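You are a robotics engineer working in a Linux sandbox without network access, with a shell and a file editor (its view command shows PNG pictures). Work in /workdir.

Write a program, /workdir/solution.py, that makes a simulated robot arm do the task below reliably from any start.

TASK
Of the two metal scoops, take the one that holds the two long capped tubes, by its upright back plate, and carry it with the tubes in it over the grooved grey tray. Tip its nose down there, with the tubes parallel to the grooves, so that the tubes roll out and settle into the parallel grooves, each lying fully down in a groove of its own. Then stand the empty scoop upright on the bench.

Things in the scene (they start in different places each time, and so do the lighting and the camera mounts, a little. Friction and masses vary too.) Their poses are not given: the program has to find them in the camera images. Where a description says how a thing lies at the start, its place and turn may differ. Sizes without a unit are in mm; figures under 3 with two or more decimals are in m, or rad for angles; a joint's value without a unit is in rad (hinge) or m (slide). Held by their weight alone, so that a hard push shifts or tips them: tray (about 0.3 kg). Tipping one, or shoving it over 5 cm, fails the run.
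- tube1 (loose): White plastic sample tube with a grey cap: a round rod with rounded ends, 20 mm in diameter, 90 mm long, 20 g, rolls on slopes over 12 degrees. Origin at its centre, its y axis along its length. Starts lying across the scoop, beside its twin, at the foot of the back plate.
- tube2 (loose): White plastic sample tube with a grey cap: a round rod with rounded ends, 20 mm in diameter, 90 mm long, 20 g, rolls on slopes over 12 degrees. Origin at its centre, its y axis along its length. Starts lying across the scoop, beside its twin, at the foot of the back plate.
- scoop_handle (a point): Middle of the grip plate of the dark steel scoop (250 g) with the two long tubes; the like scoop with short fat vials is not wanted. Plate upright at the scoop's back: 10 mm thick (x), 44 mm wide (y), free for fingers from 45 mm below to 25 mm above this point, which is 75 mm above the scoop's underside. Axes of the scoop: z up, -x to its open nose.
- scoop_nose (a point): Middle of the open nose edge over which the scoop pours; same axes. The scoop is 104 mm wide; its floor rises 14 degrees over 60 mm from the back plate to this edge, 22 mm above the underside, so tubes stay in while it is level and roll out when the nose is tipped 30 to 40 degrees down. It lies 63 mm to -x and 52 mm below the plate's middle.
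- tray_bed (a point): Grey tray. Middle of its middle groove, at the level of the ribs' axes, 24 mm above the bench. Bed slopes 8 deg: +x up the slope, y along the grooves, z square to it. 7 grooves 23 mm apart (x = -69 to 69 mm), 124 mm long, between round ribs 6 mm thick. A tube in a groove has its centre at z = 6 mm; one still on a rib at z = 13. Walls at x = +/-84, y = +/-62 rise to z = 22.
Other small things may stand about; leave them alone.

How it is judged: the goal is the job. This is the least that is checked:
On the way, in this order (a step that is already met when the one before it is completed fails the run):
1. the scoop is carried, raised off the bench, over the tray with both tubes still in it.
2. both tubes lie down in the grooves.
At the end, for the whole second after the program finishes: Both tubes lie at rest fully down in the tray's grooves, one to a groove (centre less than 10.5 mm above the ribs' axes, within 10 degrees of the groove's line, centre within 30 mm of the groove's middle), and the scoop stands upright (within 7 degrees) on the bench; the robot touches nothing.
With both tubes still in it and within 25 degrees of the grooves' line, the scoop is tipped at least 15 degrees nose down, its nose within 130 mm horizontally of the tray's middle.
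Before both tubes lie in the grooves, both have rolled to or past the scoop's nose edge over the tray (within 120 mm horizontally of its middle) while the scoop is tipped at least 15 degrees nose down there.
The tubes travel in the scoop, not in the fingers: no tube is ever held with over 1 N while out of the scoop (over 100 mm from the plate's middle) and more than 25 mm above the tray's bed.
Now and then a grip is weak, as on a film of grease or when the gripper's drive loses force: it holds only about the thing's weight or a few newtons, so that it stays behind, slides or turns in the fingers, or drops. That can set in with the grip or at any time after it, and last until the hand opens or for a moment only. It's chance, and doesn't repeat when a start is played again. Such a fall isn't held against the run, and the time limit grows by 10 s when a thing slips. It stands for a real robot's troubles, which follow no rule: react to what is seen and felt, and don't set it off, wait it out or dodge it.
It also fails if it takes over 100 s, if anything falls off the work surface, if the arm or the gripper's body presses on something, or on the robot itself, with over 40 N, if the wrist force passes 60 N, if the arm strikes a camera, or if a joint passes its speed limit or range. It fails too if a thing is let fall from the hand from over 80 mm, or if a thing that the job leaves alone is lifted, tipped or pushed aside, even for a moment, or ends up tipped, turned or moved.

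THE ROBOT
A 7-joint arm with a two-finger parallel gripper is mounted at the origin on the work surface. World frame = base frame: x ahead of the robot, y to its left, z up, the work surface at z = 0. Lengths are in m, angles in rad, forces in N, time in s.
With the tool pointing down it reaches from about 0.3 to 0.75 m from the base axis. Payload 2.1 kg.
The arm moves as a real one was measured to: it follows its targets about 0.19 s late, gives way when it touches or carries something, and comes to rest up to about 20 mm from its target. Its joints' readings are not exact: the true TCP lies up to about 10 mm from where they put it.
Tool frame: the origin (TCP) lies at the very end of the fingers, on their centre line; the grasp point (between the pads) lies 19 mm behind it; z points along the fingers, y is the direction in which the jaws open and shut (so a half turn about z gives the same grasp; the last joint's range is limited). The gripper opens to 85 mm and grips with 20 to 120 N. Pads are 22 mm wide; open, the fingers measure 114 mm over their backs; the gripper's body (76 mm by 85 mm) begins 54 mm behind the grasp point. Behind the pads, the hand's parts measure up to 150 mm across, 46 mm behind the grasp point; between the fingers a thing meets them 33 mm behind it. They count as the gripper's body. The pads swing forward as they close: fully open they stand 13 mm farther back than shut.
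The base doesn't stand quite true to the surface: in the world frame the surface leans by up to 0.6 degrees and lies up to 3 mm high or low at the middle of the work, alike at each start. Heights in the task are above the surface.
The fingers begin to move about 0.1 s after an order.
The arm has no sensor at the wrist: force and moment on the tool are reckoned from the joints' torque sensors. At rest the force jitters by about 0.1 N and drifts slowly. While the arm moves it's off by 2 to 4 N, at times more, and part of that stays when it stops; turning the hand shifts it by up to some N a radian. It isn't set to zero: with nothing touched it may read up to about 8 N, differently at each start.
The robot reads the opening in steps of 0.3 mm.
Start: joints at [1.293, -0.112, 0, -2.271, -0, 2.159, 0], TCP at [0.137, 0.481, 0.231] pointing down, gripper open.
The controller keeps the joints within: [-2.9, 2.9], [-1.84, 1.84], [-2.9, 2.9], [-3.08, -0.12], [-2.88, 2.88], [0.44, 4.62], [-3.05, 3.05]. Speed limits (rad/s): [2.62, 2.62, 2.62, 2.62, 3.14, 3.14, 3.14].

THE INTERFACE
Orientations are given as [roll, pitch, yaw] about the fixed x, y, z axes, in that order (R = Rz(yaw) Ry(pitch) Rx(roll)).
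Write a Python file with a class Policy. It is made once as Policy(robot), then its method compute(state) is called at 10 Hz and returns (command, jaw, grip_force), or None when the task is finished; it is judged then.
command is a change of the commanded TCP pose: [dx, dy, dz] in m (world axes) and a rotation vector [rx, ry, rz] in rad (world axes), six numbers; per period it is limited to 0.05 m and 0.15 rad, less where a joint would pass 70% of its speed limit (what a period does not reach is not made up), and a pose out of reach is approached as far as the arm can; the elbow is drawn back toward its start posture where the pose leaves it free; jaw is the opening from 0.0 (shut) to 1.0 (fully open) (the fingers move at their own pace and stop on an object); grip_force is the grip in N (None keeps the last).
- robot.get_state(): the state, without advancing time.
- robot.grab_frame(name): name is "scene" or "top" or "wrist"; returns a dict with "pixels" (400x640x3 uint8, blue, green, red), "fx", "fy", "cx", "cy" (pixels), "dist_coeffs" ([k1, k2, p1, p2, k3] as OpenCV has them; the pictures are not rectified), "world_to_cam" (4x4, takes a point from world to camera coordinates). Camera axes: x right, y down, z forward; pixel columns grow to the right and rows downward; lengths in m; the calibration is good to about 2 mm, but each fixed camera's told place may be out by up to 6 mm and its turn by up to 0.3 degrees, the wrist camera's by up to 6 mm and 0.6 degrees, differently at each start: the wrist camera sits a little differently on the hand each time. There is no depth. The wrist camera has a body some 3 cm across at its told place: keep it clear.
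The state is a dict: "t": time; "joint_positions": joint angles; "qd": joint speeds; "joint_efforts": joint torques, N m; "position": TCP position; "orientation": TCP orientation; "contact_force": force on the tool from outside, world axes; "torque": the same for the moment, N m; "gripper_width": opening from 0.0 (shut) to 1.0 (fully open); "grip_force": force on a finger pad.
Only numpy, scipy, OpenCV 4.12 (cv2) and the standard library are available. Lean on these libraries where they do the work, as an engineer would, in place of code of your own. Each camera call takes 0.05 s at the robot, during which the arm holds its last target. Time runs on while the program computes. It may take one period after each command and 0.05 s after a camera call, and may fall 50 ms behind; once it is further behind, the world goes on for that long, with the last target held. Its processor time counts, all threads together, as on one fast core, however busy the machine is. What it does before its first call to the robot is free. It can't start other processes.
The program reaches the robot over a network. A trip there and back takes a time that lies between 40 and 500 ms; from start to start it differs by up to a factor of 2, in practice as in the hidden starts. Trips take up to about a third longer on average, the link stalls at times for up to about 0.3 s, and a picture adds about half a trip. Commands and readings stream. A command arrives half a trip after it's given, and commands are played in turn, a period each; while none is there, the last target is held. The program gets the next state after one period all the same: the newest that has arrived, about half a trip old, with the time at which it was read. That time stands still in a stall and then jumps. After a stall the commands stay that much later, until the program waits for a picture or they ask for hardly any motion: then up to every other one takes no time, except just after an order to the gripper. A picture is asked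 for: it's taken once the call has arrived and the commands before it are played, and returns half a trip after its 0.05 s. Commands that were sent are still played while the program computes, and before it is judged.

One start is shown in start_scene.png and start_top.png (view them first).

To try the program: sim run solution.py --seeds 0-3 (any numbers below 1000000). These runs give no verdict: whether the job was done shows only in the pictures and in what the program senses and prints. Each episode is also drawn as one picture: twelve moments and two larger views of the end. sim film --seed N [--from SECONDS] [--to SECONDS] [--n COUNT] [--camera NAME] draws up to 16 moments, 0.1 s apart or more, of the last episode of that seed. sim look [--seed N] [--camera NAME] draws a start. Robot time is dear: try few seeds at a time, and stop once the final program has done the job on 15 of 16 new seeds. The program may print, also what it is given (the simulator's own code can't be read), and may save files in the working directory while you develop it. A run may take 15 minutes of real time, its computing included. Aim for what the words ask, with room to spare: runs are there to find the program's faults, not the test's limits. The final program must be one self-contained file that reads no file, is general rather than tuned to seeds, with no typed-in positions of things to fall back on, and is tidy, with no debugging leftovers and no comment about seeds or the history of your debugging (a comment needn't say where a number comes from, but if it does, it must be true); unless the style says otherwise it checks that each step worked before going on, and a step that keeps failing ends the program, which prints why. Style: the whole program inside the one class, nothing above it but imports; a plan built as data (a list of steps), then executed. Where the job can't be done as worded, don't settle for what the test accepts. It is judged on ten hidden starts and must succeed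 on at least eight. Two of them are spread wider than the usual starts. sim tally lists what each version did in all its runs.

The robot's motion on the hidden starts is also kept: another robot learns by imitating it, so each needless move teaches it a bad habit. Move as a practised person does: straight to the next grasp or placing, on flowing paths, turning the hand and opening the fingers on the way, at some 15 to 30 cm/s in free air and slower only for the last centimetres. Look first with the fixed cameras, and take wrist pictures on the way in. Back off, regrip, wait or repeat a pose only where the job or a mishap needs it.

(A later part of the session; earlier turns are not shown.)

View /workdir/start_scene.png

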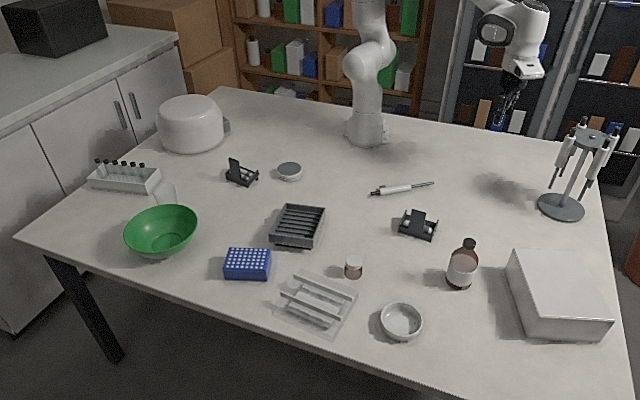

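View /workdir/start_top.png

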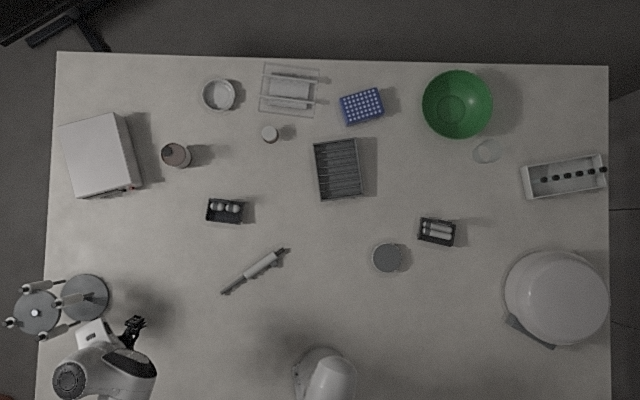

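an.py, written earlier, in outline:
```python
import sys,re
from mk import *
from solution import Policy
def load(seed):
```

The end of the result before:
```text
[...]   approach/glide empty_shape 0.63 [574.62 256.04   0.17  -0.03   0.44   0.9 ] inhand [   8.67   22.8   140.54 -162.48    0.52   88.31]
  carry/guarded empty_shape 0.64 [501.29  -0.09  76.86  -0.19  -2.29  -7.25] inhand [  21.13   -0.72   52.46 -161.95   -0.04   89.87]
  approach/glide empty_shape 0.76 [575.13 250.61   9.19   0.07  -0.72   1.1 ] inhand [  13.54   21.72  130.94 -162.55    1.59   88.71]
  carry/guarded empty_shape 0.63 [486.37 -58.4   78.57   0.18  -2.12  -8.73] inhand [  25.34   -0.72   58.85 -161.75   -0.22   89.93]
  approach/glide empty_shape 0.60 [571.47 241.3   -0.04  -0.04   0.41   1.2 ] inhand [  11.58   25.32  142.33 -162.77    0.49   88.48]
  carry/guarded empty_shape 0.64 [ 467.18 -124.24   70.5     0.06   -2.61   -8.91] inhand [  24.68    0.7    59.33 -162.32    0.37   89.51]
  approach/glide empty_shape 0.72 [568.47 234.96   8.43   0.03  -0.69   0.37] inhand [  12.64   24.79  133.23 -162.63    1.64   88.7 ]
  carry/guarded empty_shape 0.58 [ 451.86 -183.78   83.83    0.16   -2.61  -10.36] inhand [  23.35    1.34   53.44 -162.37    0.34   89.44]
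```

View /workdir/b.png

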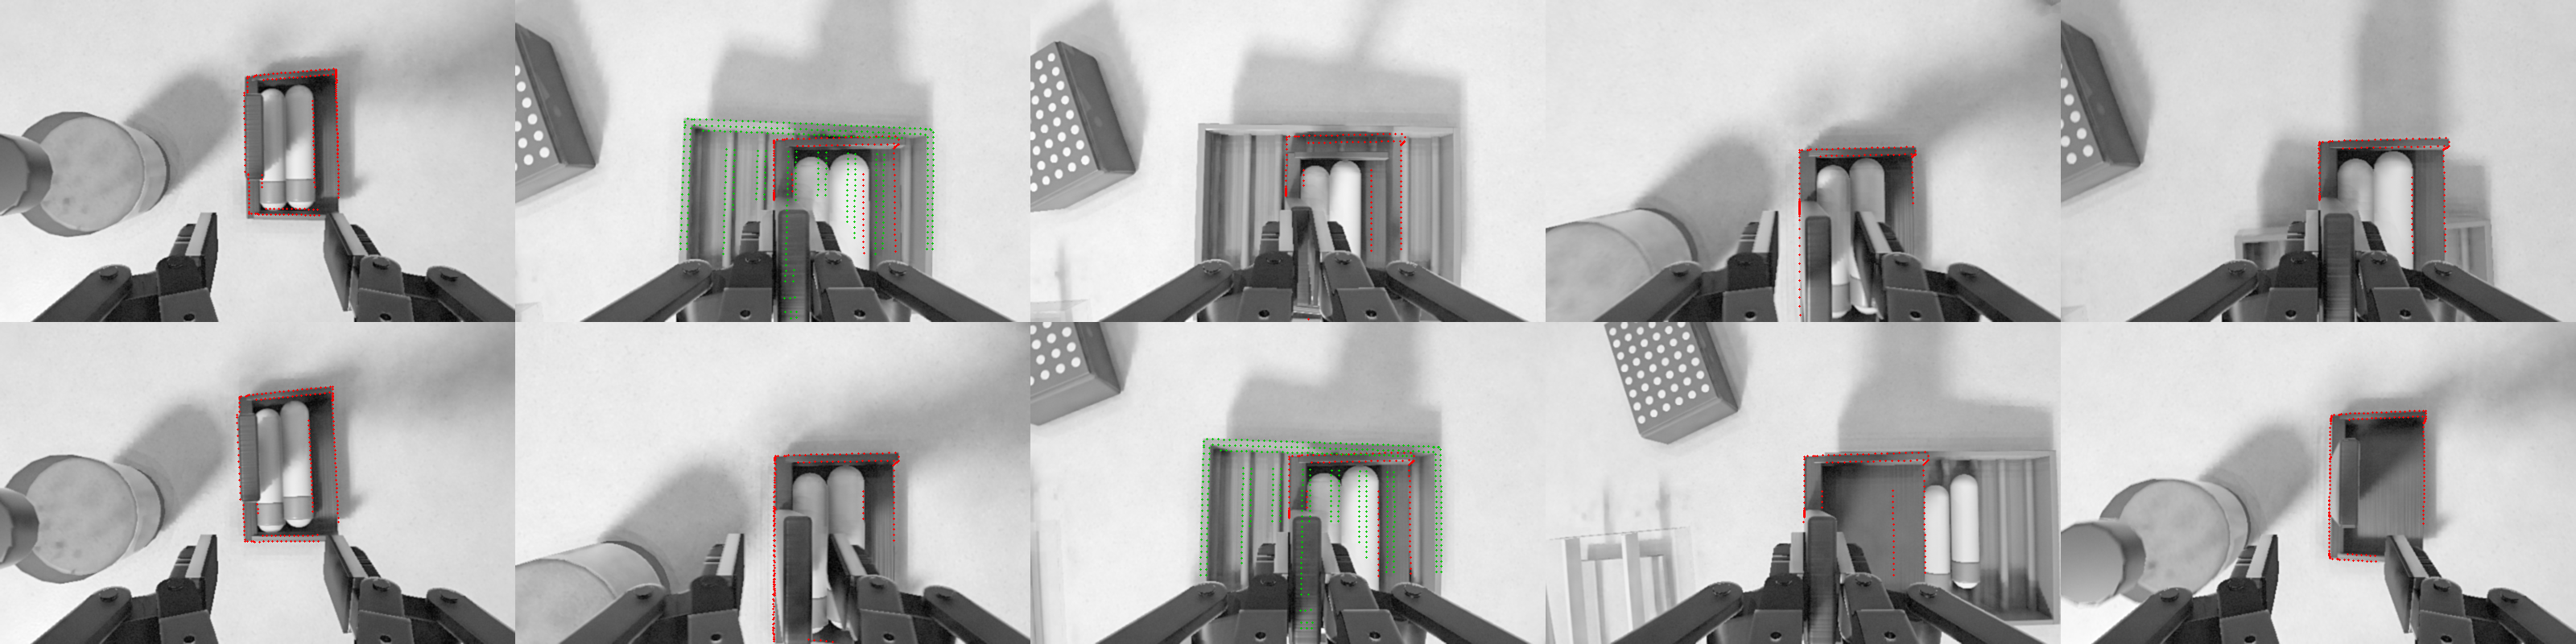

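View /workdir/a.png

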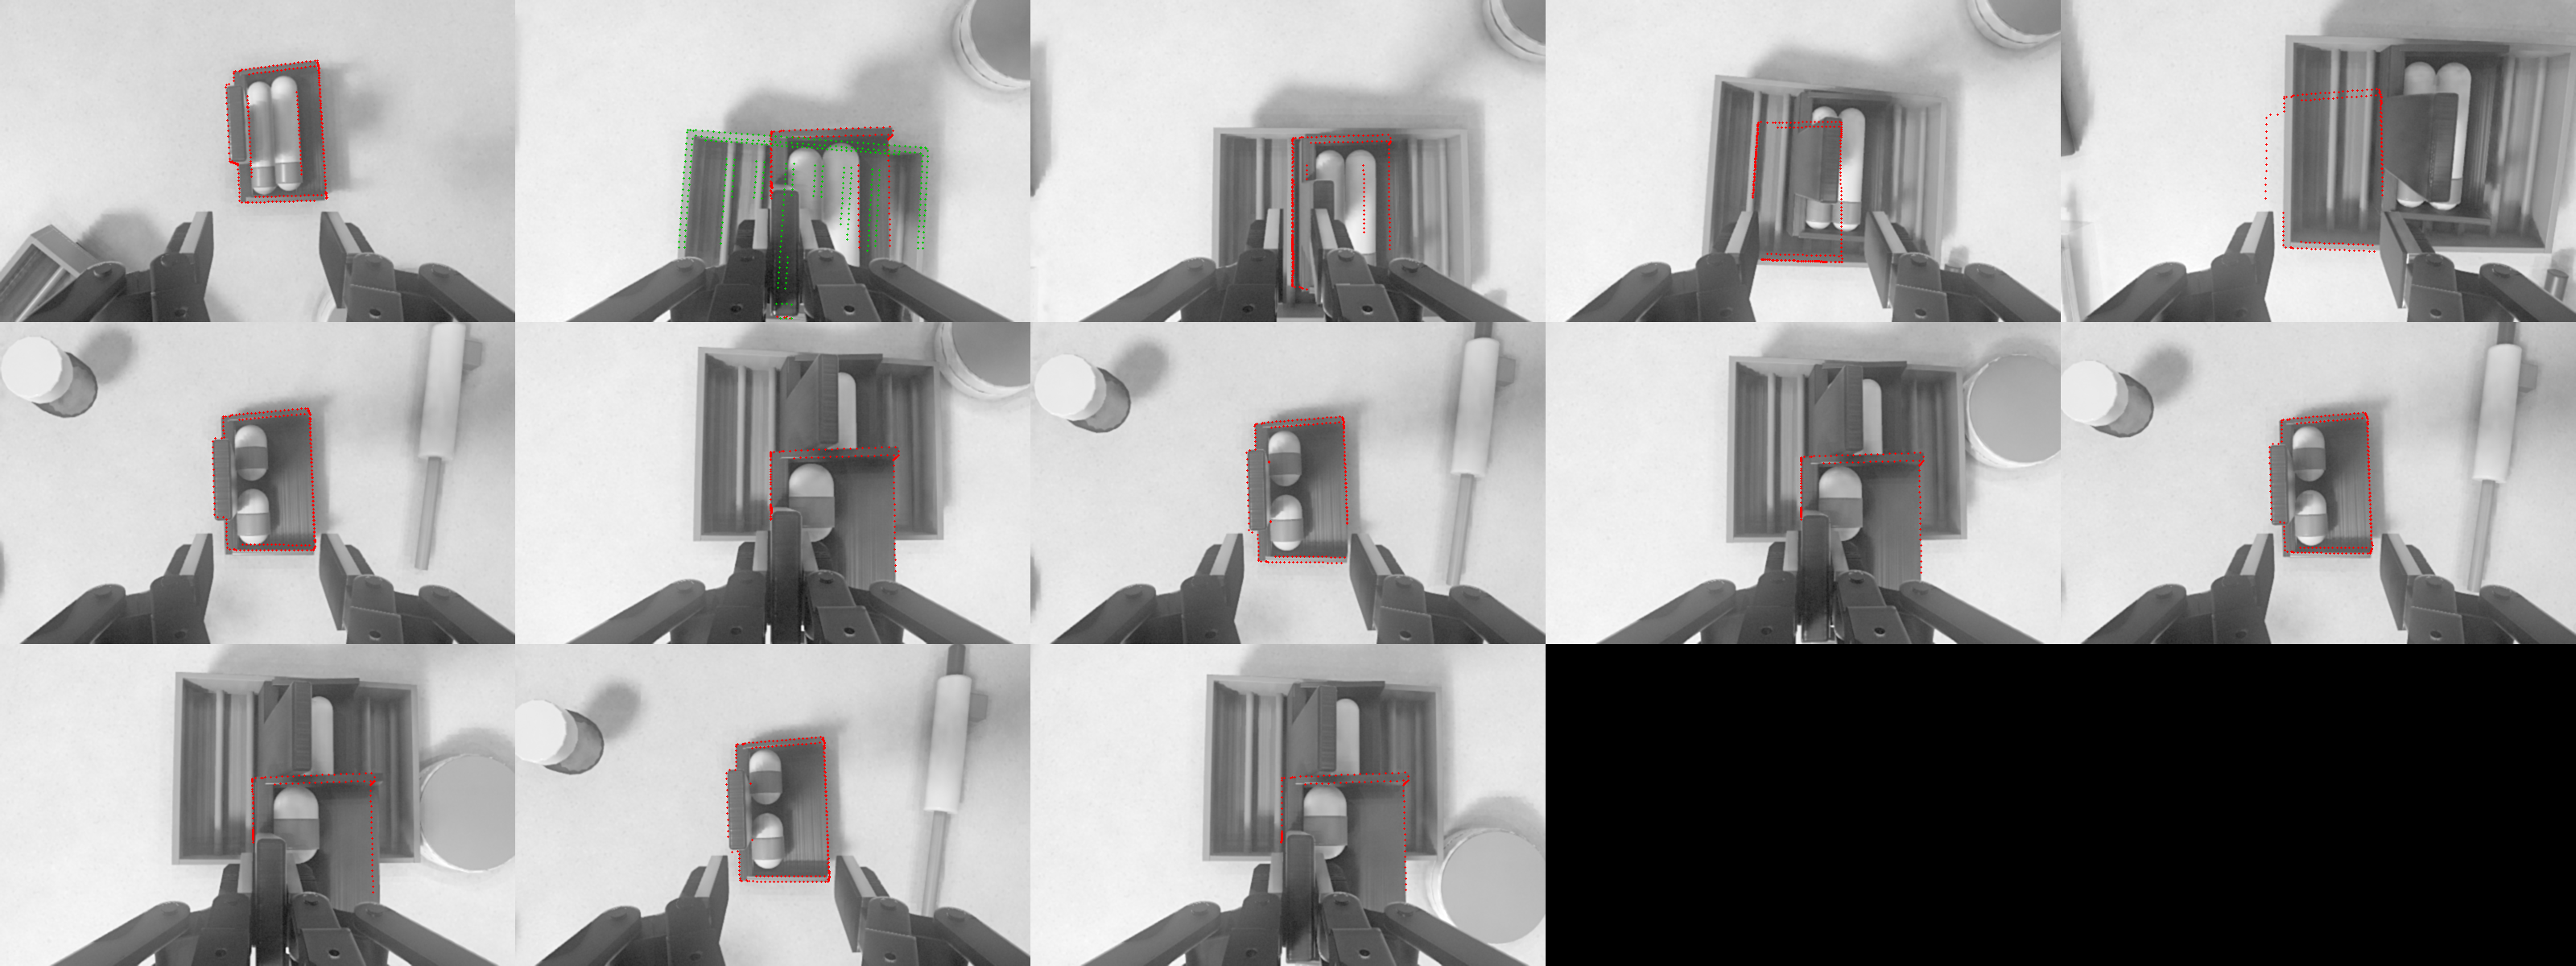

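```bash
cd /workdir && python3 an.py t 18 | sed -n 68,112p | cut -c1-140;  sim film --seed 18 --from 10.9 --to 14.5 --n 16 --camera wrist | sed 's/picture: //' | xargs -I{} cp {} b.png; python3 - <<'E'
from an import *
ims=[]
for seed,idx in((16,2),(16,3),(16,4),(18,2)):
    L,F,fits=load(seed);W=[i for i,f in enumerate(F) if f[0]=='wrist' and f[1]>0];ims.append(cv2.resize(F[W[idx]][2]['pixels'][30:400,160:640],None,fx=1.7,fy=1.7))
sheet(ims,2)
E
cp d/r70222.pkl keep16.pkl; cp d/r28280.pkl keep18.pkl; cp d/r21061.pkl keep17.pkl; cp d/r68415.pkl keep19.pkl
```

View /workdir/b.png

View /workdir/a.png

```text
66 9.50 carry/guarded [-31.4 125.   79.3   0.7   7.2  11. ] [  4.2  -0.2 -11. ] [-0.9 -2.3 -1.6] w8.9 g79 
67 9.61 carry/guarded [-31.4 102.5  78.2   0.5   7.    9.3] [  4.5  -0.2 -11. ] [-1.2 -2.3 -2.4] w8.9 g79 
68 9.69 carry/guarded [-31.2  85.2  77.3   0.3   6.9   7.9] [  4.7  -0.2 -11. ] [-1.5 -1.1 -2. ] w8.9 g79 
69 10.43 pour/guarded [-38.5  -1.7  66.2   0.3   6.8   0.9] [  4.8  -0.4 -11. ] [-1.1 -1.7 -2.4] w8.9 g79 
70 10.60 pour/guarded [-39.1   0.2  66.    0.4   6.7   0.9] [  4.5  -0.3 -10.9] [-1.  -1.4 -2.6] w8.9 g79 
71 10.68 pour/guarded [-39.1   0.3  66.    0.4   6.7   0.9] [  4.2  -0.2 -10.9] [-1.  -1.4 -2.7] w8.9 g79 
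72 10.78 pour/guarded [-39.1   0.4  66.    0.4   6.7   0.9] [  4.   -0.1 -10.8] [-1.  -1.3 -2.6] w8.9 g79 
73 10.89 pour/guarded [-39.1   0.4  66.1   0.4   6.7   0.9] [  3.7  -0.  -10.8] [-1.  -1.4 -2.6] w8.9 g79 
74 10.96 pour/guarded [-39.    0.4  66.1   0.4   6.7   0.9] [  3.5   0.1 -10.8] [-1.  -1.4 -2.5] w8.9 g79 
75 11.09 pour/guarded [-38.7   0.4  65.8   0.4   6.6   0.9] [  3.3   0.1 -10.7] [-0.7 -1.6 -2.3] w8.9 g79 
76 11.20 pour/guarded [-38.2   0.5  64.5   0.2   6.    0.9] [  3.2   0.2 -10.7] [-0.8 -1.6 -2. ] w9.5 g36 
77 11.28 pour/guarded [-37.4   0.3  63.3   0.1   5.3   0.9] [  3.1   0.3 -10.6] [-0.8 -1.7  0.1] w11.8 g0 
78 11.38 pour/guarded [-37.6   0.1  61.9  -0.    4.4   0.8] [  3.2   0.4 -10.3] [-0.7 -1.7  0.1] w11.8 g0 
79 12.08 stand/guarded [ 8.3 -0.6 18.1 -0.1 -1.   0.5] [ 3.3  0.3 -9.9] [ 0.6 -2.8  7.6] w5.5 g79 
80 12.43 stand/guarded [ 7.8 -0.5 10.1 -0.  -1.3 -0.1] [ 3.9  0.3 -8.4] [ 0.9 -2.9  7.5] w5.5 g79 
81 12.53 stand/guarded [ 7.7 -1.  -5.9 -0.  -1.7 -1.3] [ 4.5  0.3 -7. ] [ 0.9 -2.9  7.5] w5.5 g79 
82 12.63 stand/guarded [  5.4 -11.7 -23.7  -0.   -2.2  -2.9] [ 5.   0.2 -5.8] [ 1.  -2.9  7.4] w5.5 g79 
83 12.69 stand/guarded [  0.7 -34.3 -29.9  -0.   -2.8  -4.6] [ 5.5  0.2 -4.7] [ 0.9 -2.8  7.4] w5.5 g79 
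84 12.82 stand/guarded [ -4.2 -57.7 -32.2   0.   -3.3  -6.3] [ 6.3  0.2 -3.3] [ 1.  -3.   6.8] w5.5 g79 
85 12.93 stand/guarded [ -9.2 -81.  -33.3   0.1  -3.9  -8.1] [ 7.2  0.1 -2.1] [ 0.7 -3.3  5. ] w5.5 g79 
86 13.04 stand/guarded [ -15.1 -104.1  -33.4    0.2   -4.5   -9.8] [ 7.9  0.2 -1.5] [-0.4 -3.6  0.2] w5.5 g78 
87 13.11 stand/guarded [ -21.7 -126.9  -32.8    0.2   -4.9  -11.4] [ 8.2  0.3 -1.7] [-1.  -3.6 -2.7] w5.5 g78 
88 13.20 stand/guarded [ -28.8 -146.4  -29.4    0.    -5.   -12.3] [ 8.   0.9 -1.9] [-0.9 -4.8 -4.3] w5.5 g78 
89 13.32 stand/guarded [ -35.3 -154.8  -20.3    0.    -4.9  -12.4] [ 7.7  2.  -2.5] [-2.7 -5.8 -3.9] w5.5 g79 
90 13.36 stand/guarded [ -40.2 -172.5  -17.8    0.    -5.3  -13.6] [ 7.3  2.1 -3.5] [-2.9 -5.8 -3.2] w5.5 g79 
91 13.52 stand/guarded [ -43.2 -160.5   -7.7    0.4   -5.2  -12.6] [ 6.7  2.3 -3.9] [-1.3 -4.3 -1.8] w5.5 g79 
92 13.57 stand/guarded [ -47.3 -171.7   -4.7    0.5   -5.5  -13.3] [ 5.9  2.6 -4.1] [-1.4 -4.5 -2.4] w5.5 g79 
93 13.72 stand/guarded [ -47.8 -155.7   -0.3    0.8   -5.2  -12.2] [ 5.3  2.8 -4.1] [-1.5 -2.8 -3. ] w5.5 g78 
94 13.82 stand/guarded [ -49.1 -158.2    1.4    0.8   -5.2  -12.3] [ 4.7  2.9 -4.1] [-1.4 -3.  -3. ] w5.5 g78 
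95 13.92 stand/guarded [ -49.8 -163.2    4.2    0.8   -5.2  -12.6] [ 4.2  3.1 -4.2] [-0.2 -3.5 -3. ] w5.5 g78 
96 14.01 stand/guarded [ -49.5 -166.2   11.2    0.7   -5.2  -12.8] [ 3.6  3.2 -4.2] [-0.  -4.2 -3.6] w5.5 g78 
97 14.09 stand/guarded [ -47.8 -161.8   27.5    0.7   -5.2  -12.9] [ 3.1  3.5 -4.3] [-0.5 -5.1 -3.2] w5.5 g78 
98 14.23 stand/guarded [ -40.7 -132.5   46.4    0.6   -4.7  -11.3] [ 2.5  3.6 -4.4] [-0.5 -4.4 -2.8] w5.5 g78 
99 14.31 stand/guarded [ -36.8 -115.5   61.     0.6   -4.2  -10. ] [ 1.8  3.6 -4.5] [-0.8 -4.7 -2.6] w5.5 g78 
100 14.43 stand/guarded [-30.3 -86.8  70.9   0.5  -3.4  -7.8] [ 1.2  3.8 -4.6] [ 0.3 -4.2 -2.8] w5.5 g78 
101 14.53 stand/guarded [-25.  -64.   76.9   0.5  -2.8  -6.1] [ 0.7  3.8 -4.7] [-0.4 -3.8 -3.2] w5.5 g78 
102 14.62 stand/guarded [-20.6 -45.5  79.    0.4  -2.3  -4.6] [ 0.3  3.9 -4.8] [-1.3 -2.3 -2. ] w5.5 g78 
103 14.73 stand/guarded [-14.9 -22.5  71.6   0.4  -1.7  -2.7] [-0.1  4.  -5.2] [-1.4 -2.8 -1.9] w5.5 g78 
104 14.83 stand/guarded [-12.1 -10.6  56.5   0.3  -1.1  -1.5] [-0.8  3.5 -5.9] [-1.3 -2.4 -1.9] w5.5 g78 
105 14.93 stand/guarded [-10.7  -7.   38.7  -0.1  -0.4  -1.1] [-1.7  2.7 -6.1] [-0.5 -2.4  4. ] w5.5 g80 
106 15.03 stand/guarded [-5.7 -4.9 38.3 -0.1 -0.7 -0.8] [-1.9  2.2 -5.9] [-5.4 -4.  13.4] w5.5 g81 
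107 15.13 stand/guarded [-4.6 -4.8 38.2 -0.  -0.6 -0.7] [-1.9  2.2 -5.9] [-6.  -3.8 16. ] w5.5 g82 
108 15.23 stand/guarded [-4.3 -4.8 38.1  0.  -0.6 -0.7] [-1.9  2.2 -5.9] [-6.3 -3.9 17.7] w5.5 g82 
109 15.32 stand/guarded [-4.  -4.7 38.1 -0.  -0.6 -0.7] [-1.9  2.2 -5.9] [-6.2 -3.9 18.4] w5.5 g82 
110 15.43 stand/guarded [-3.2 -4.5 38.2 -0.  -0.6 -0.7] [-1.9  2.2 -5.9] [-6.3 -4.4 18.4] w5.5 g82
```

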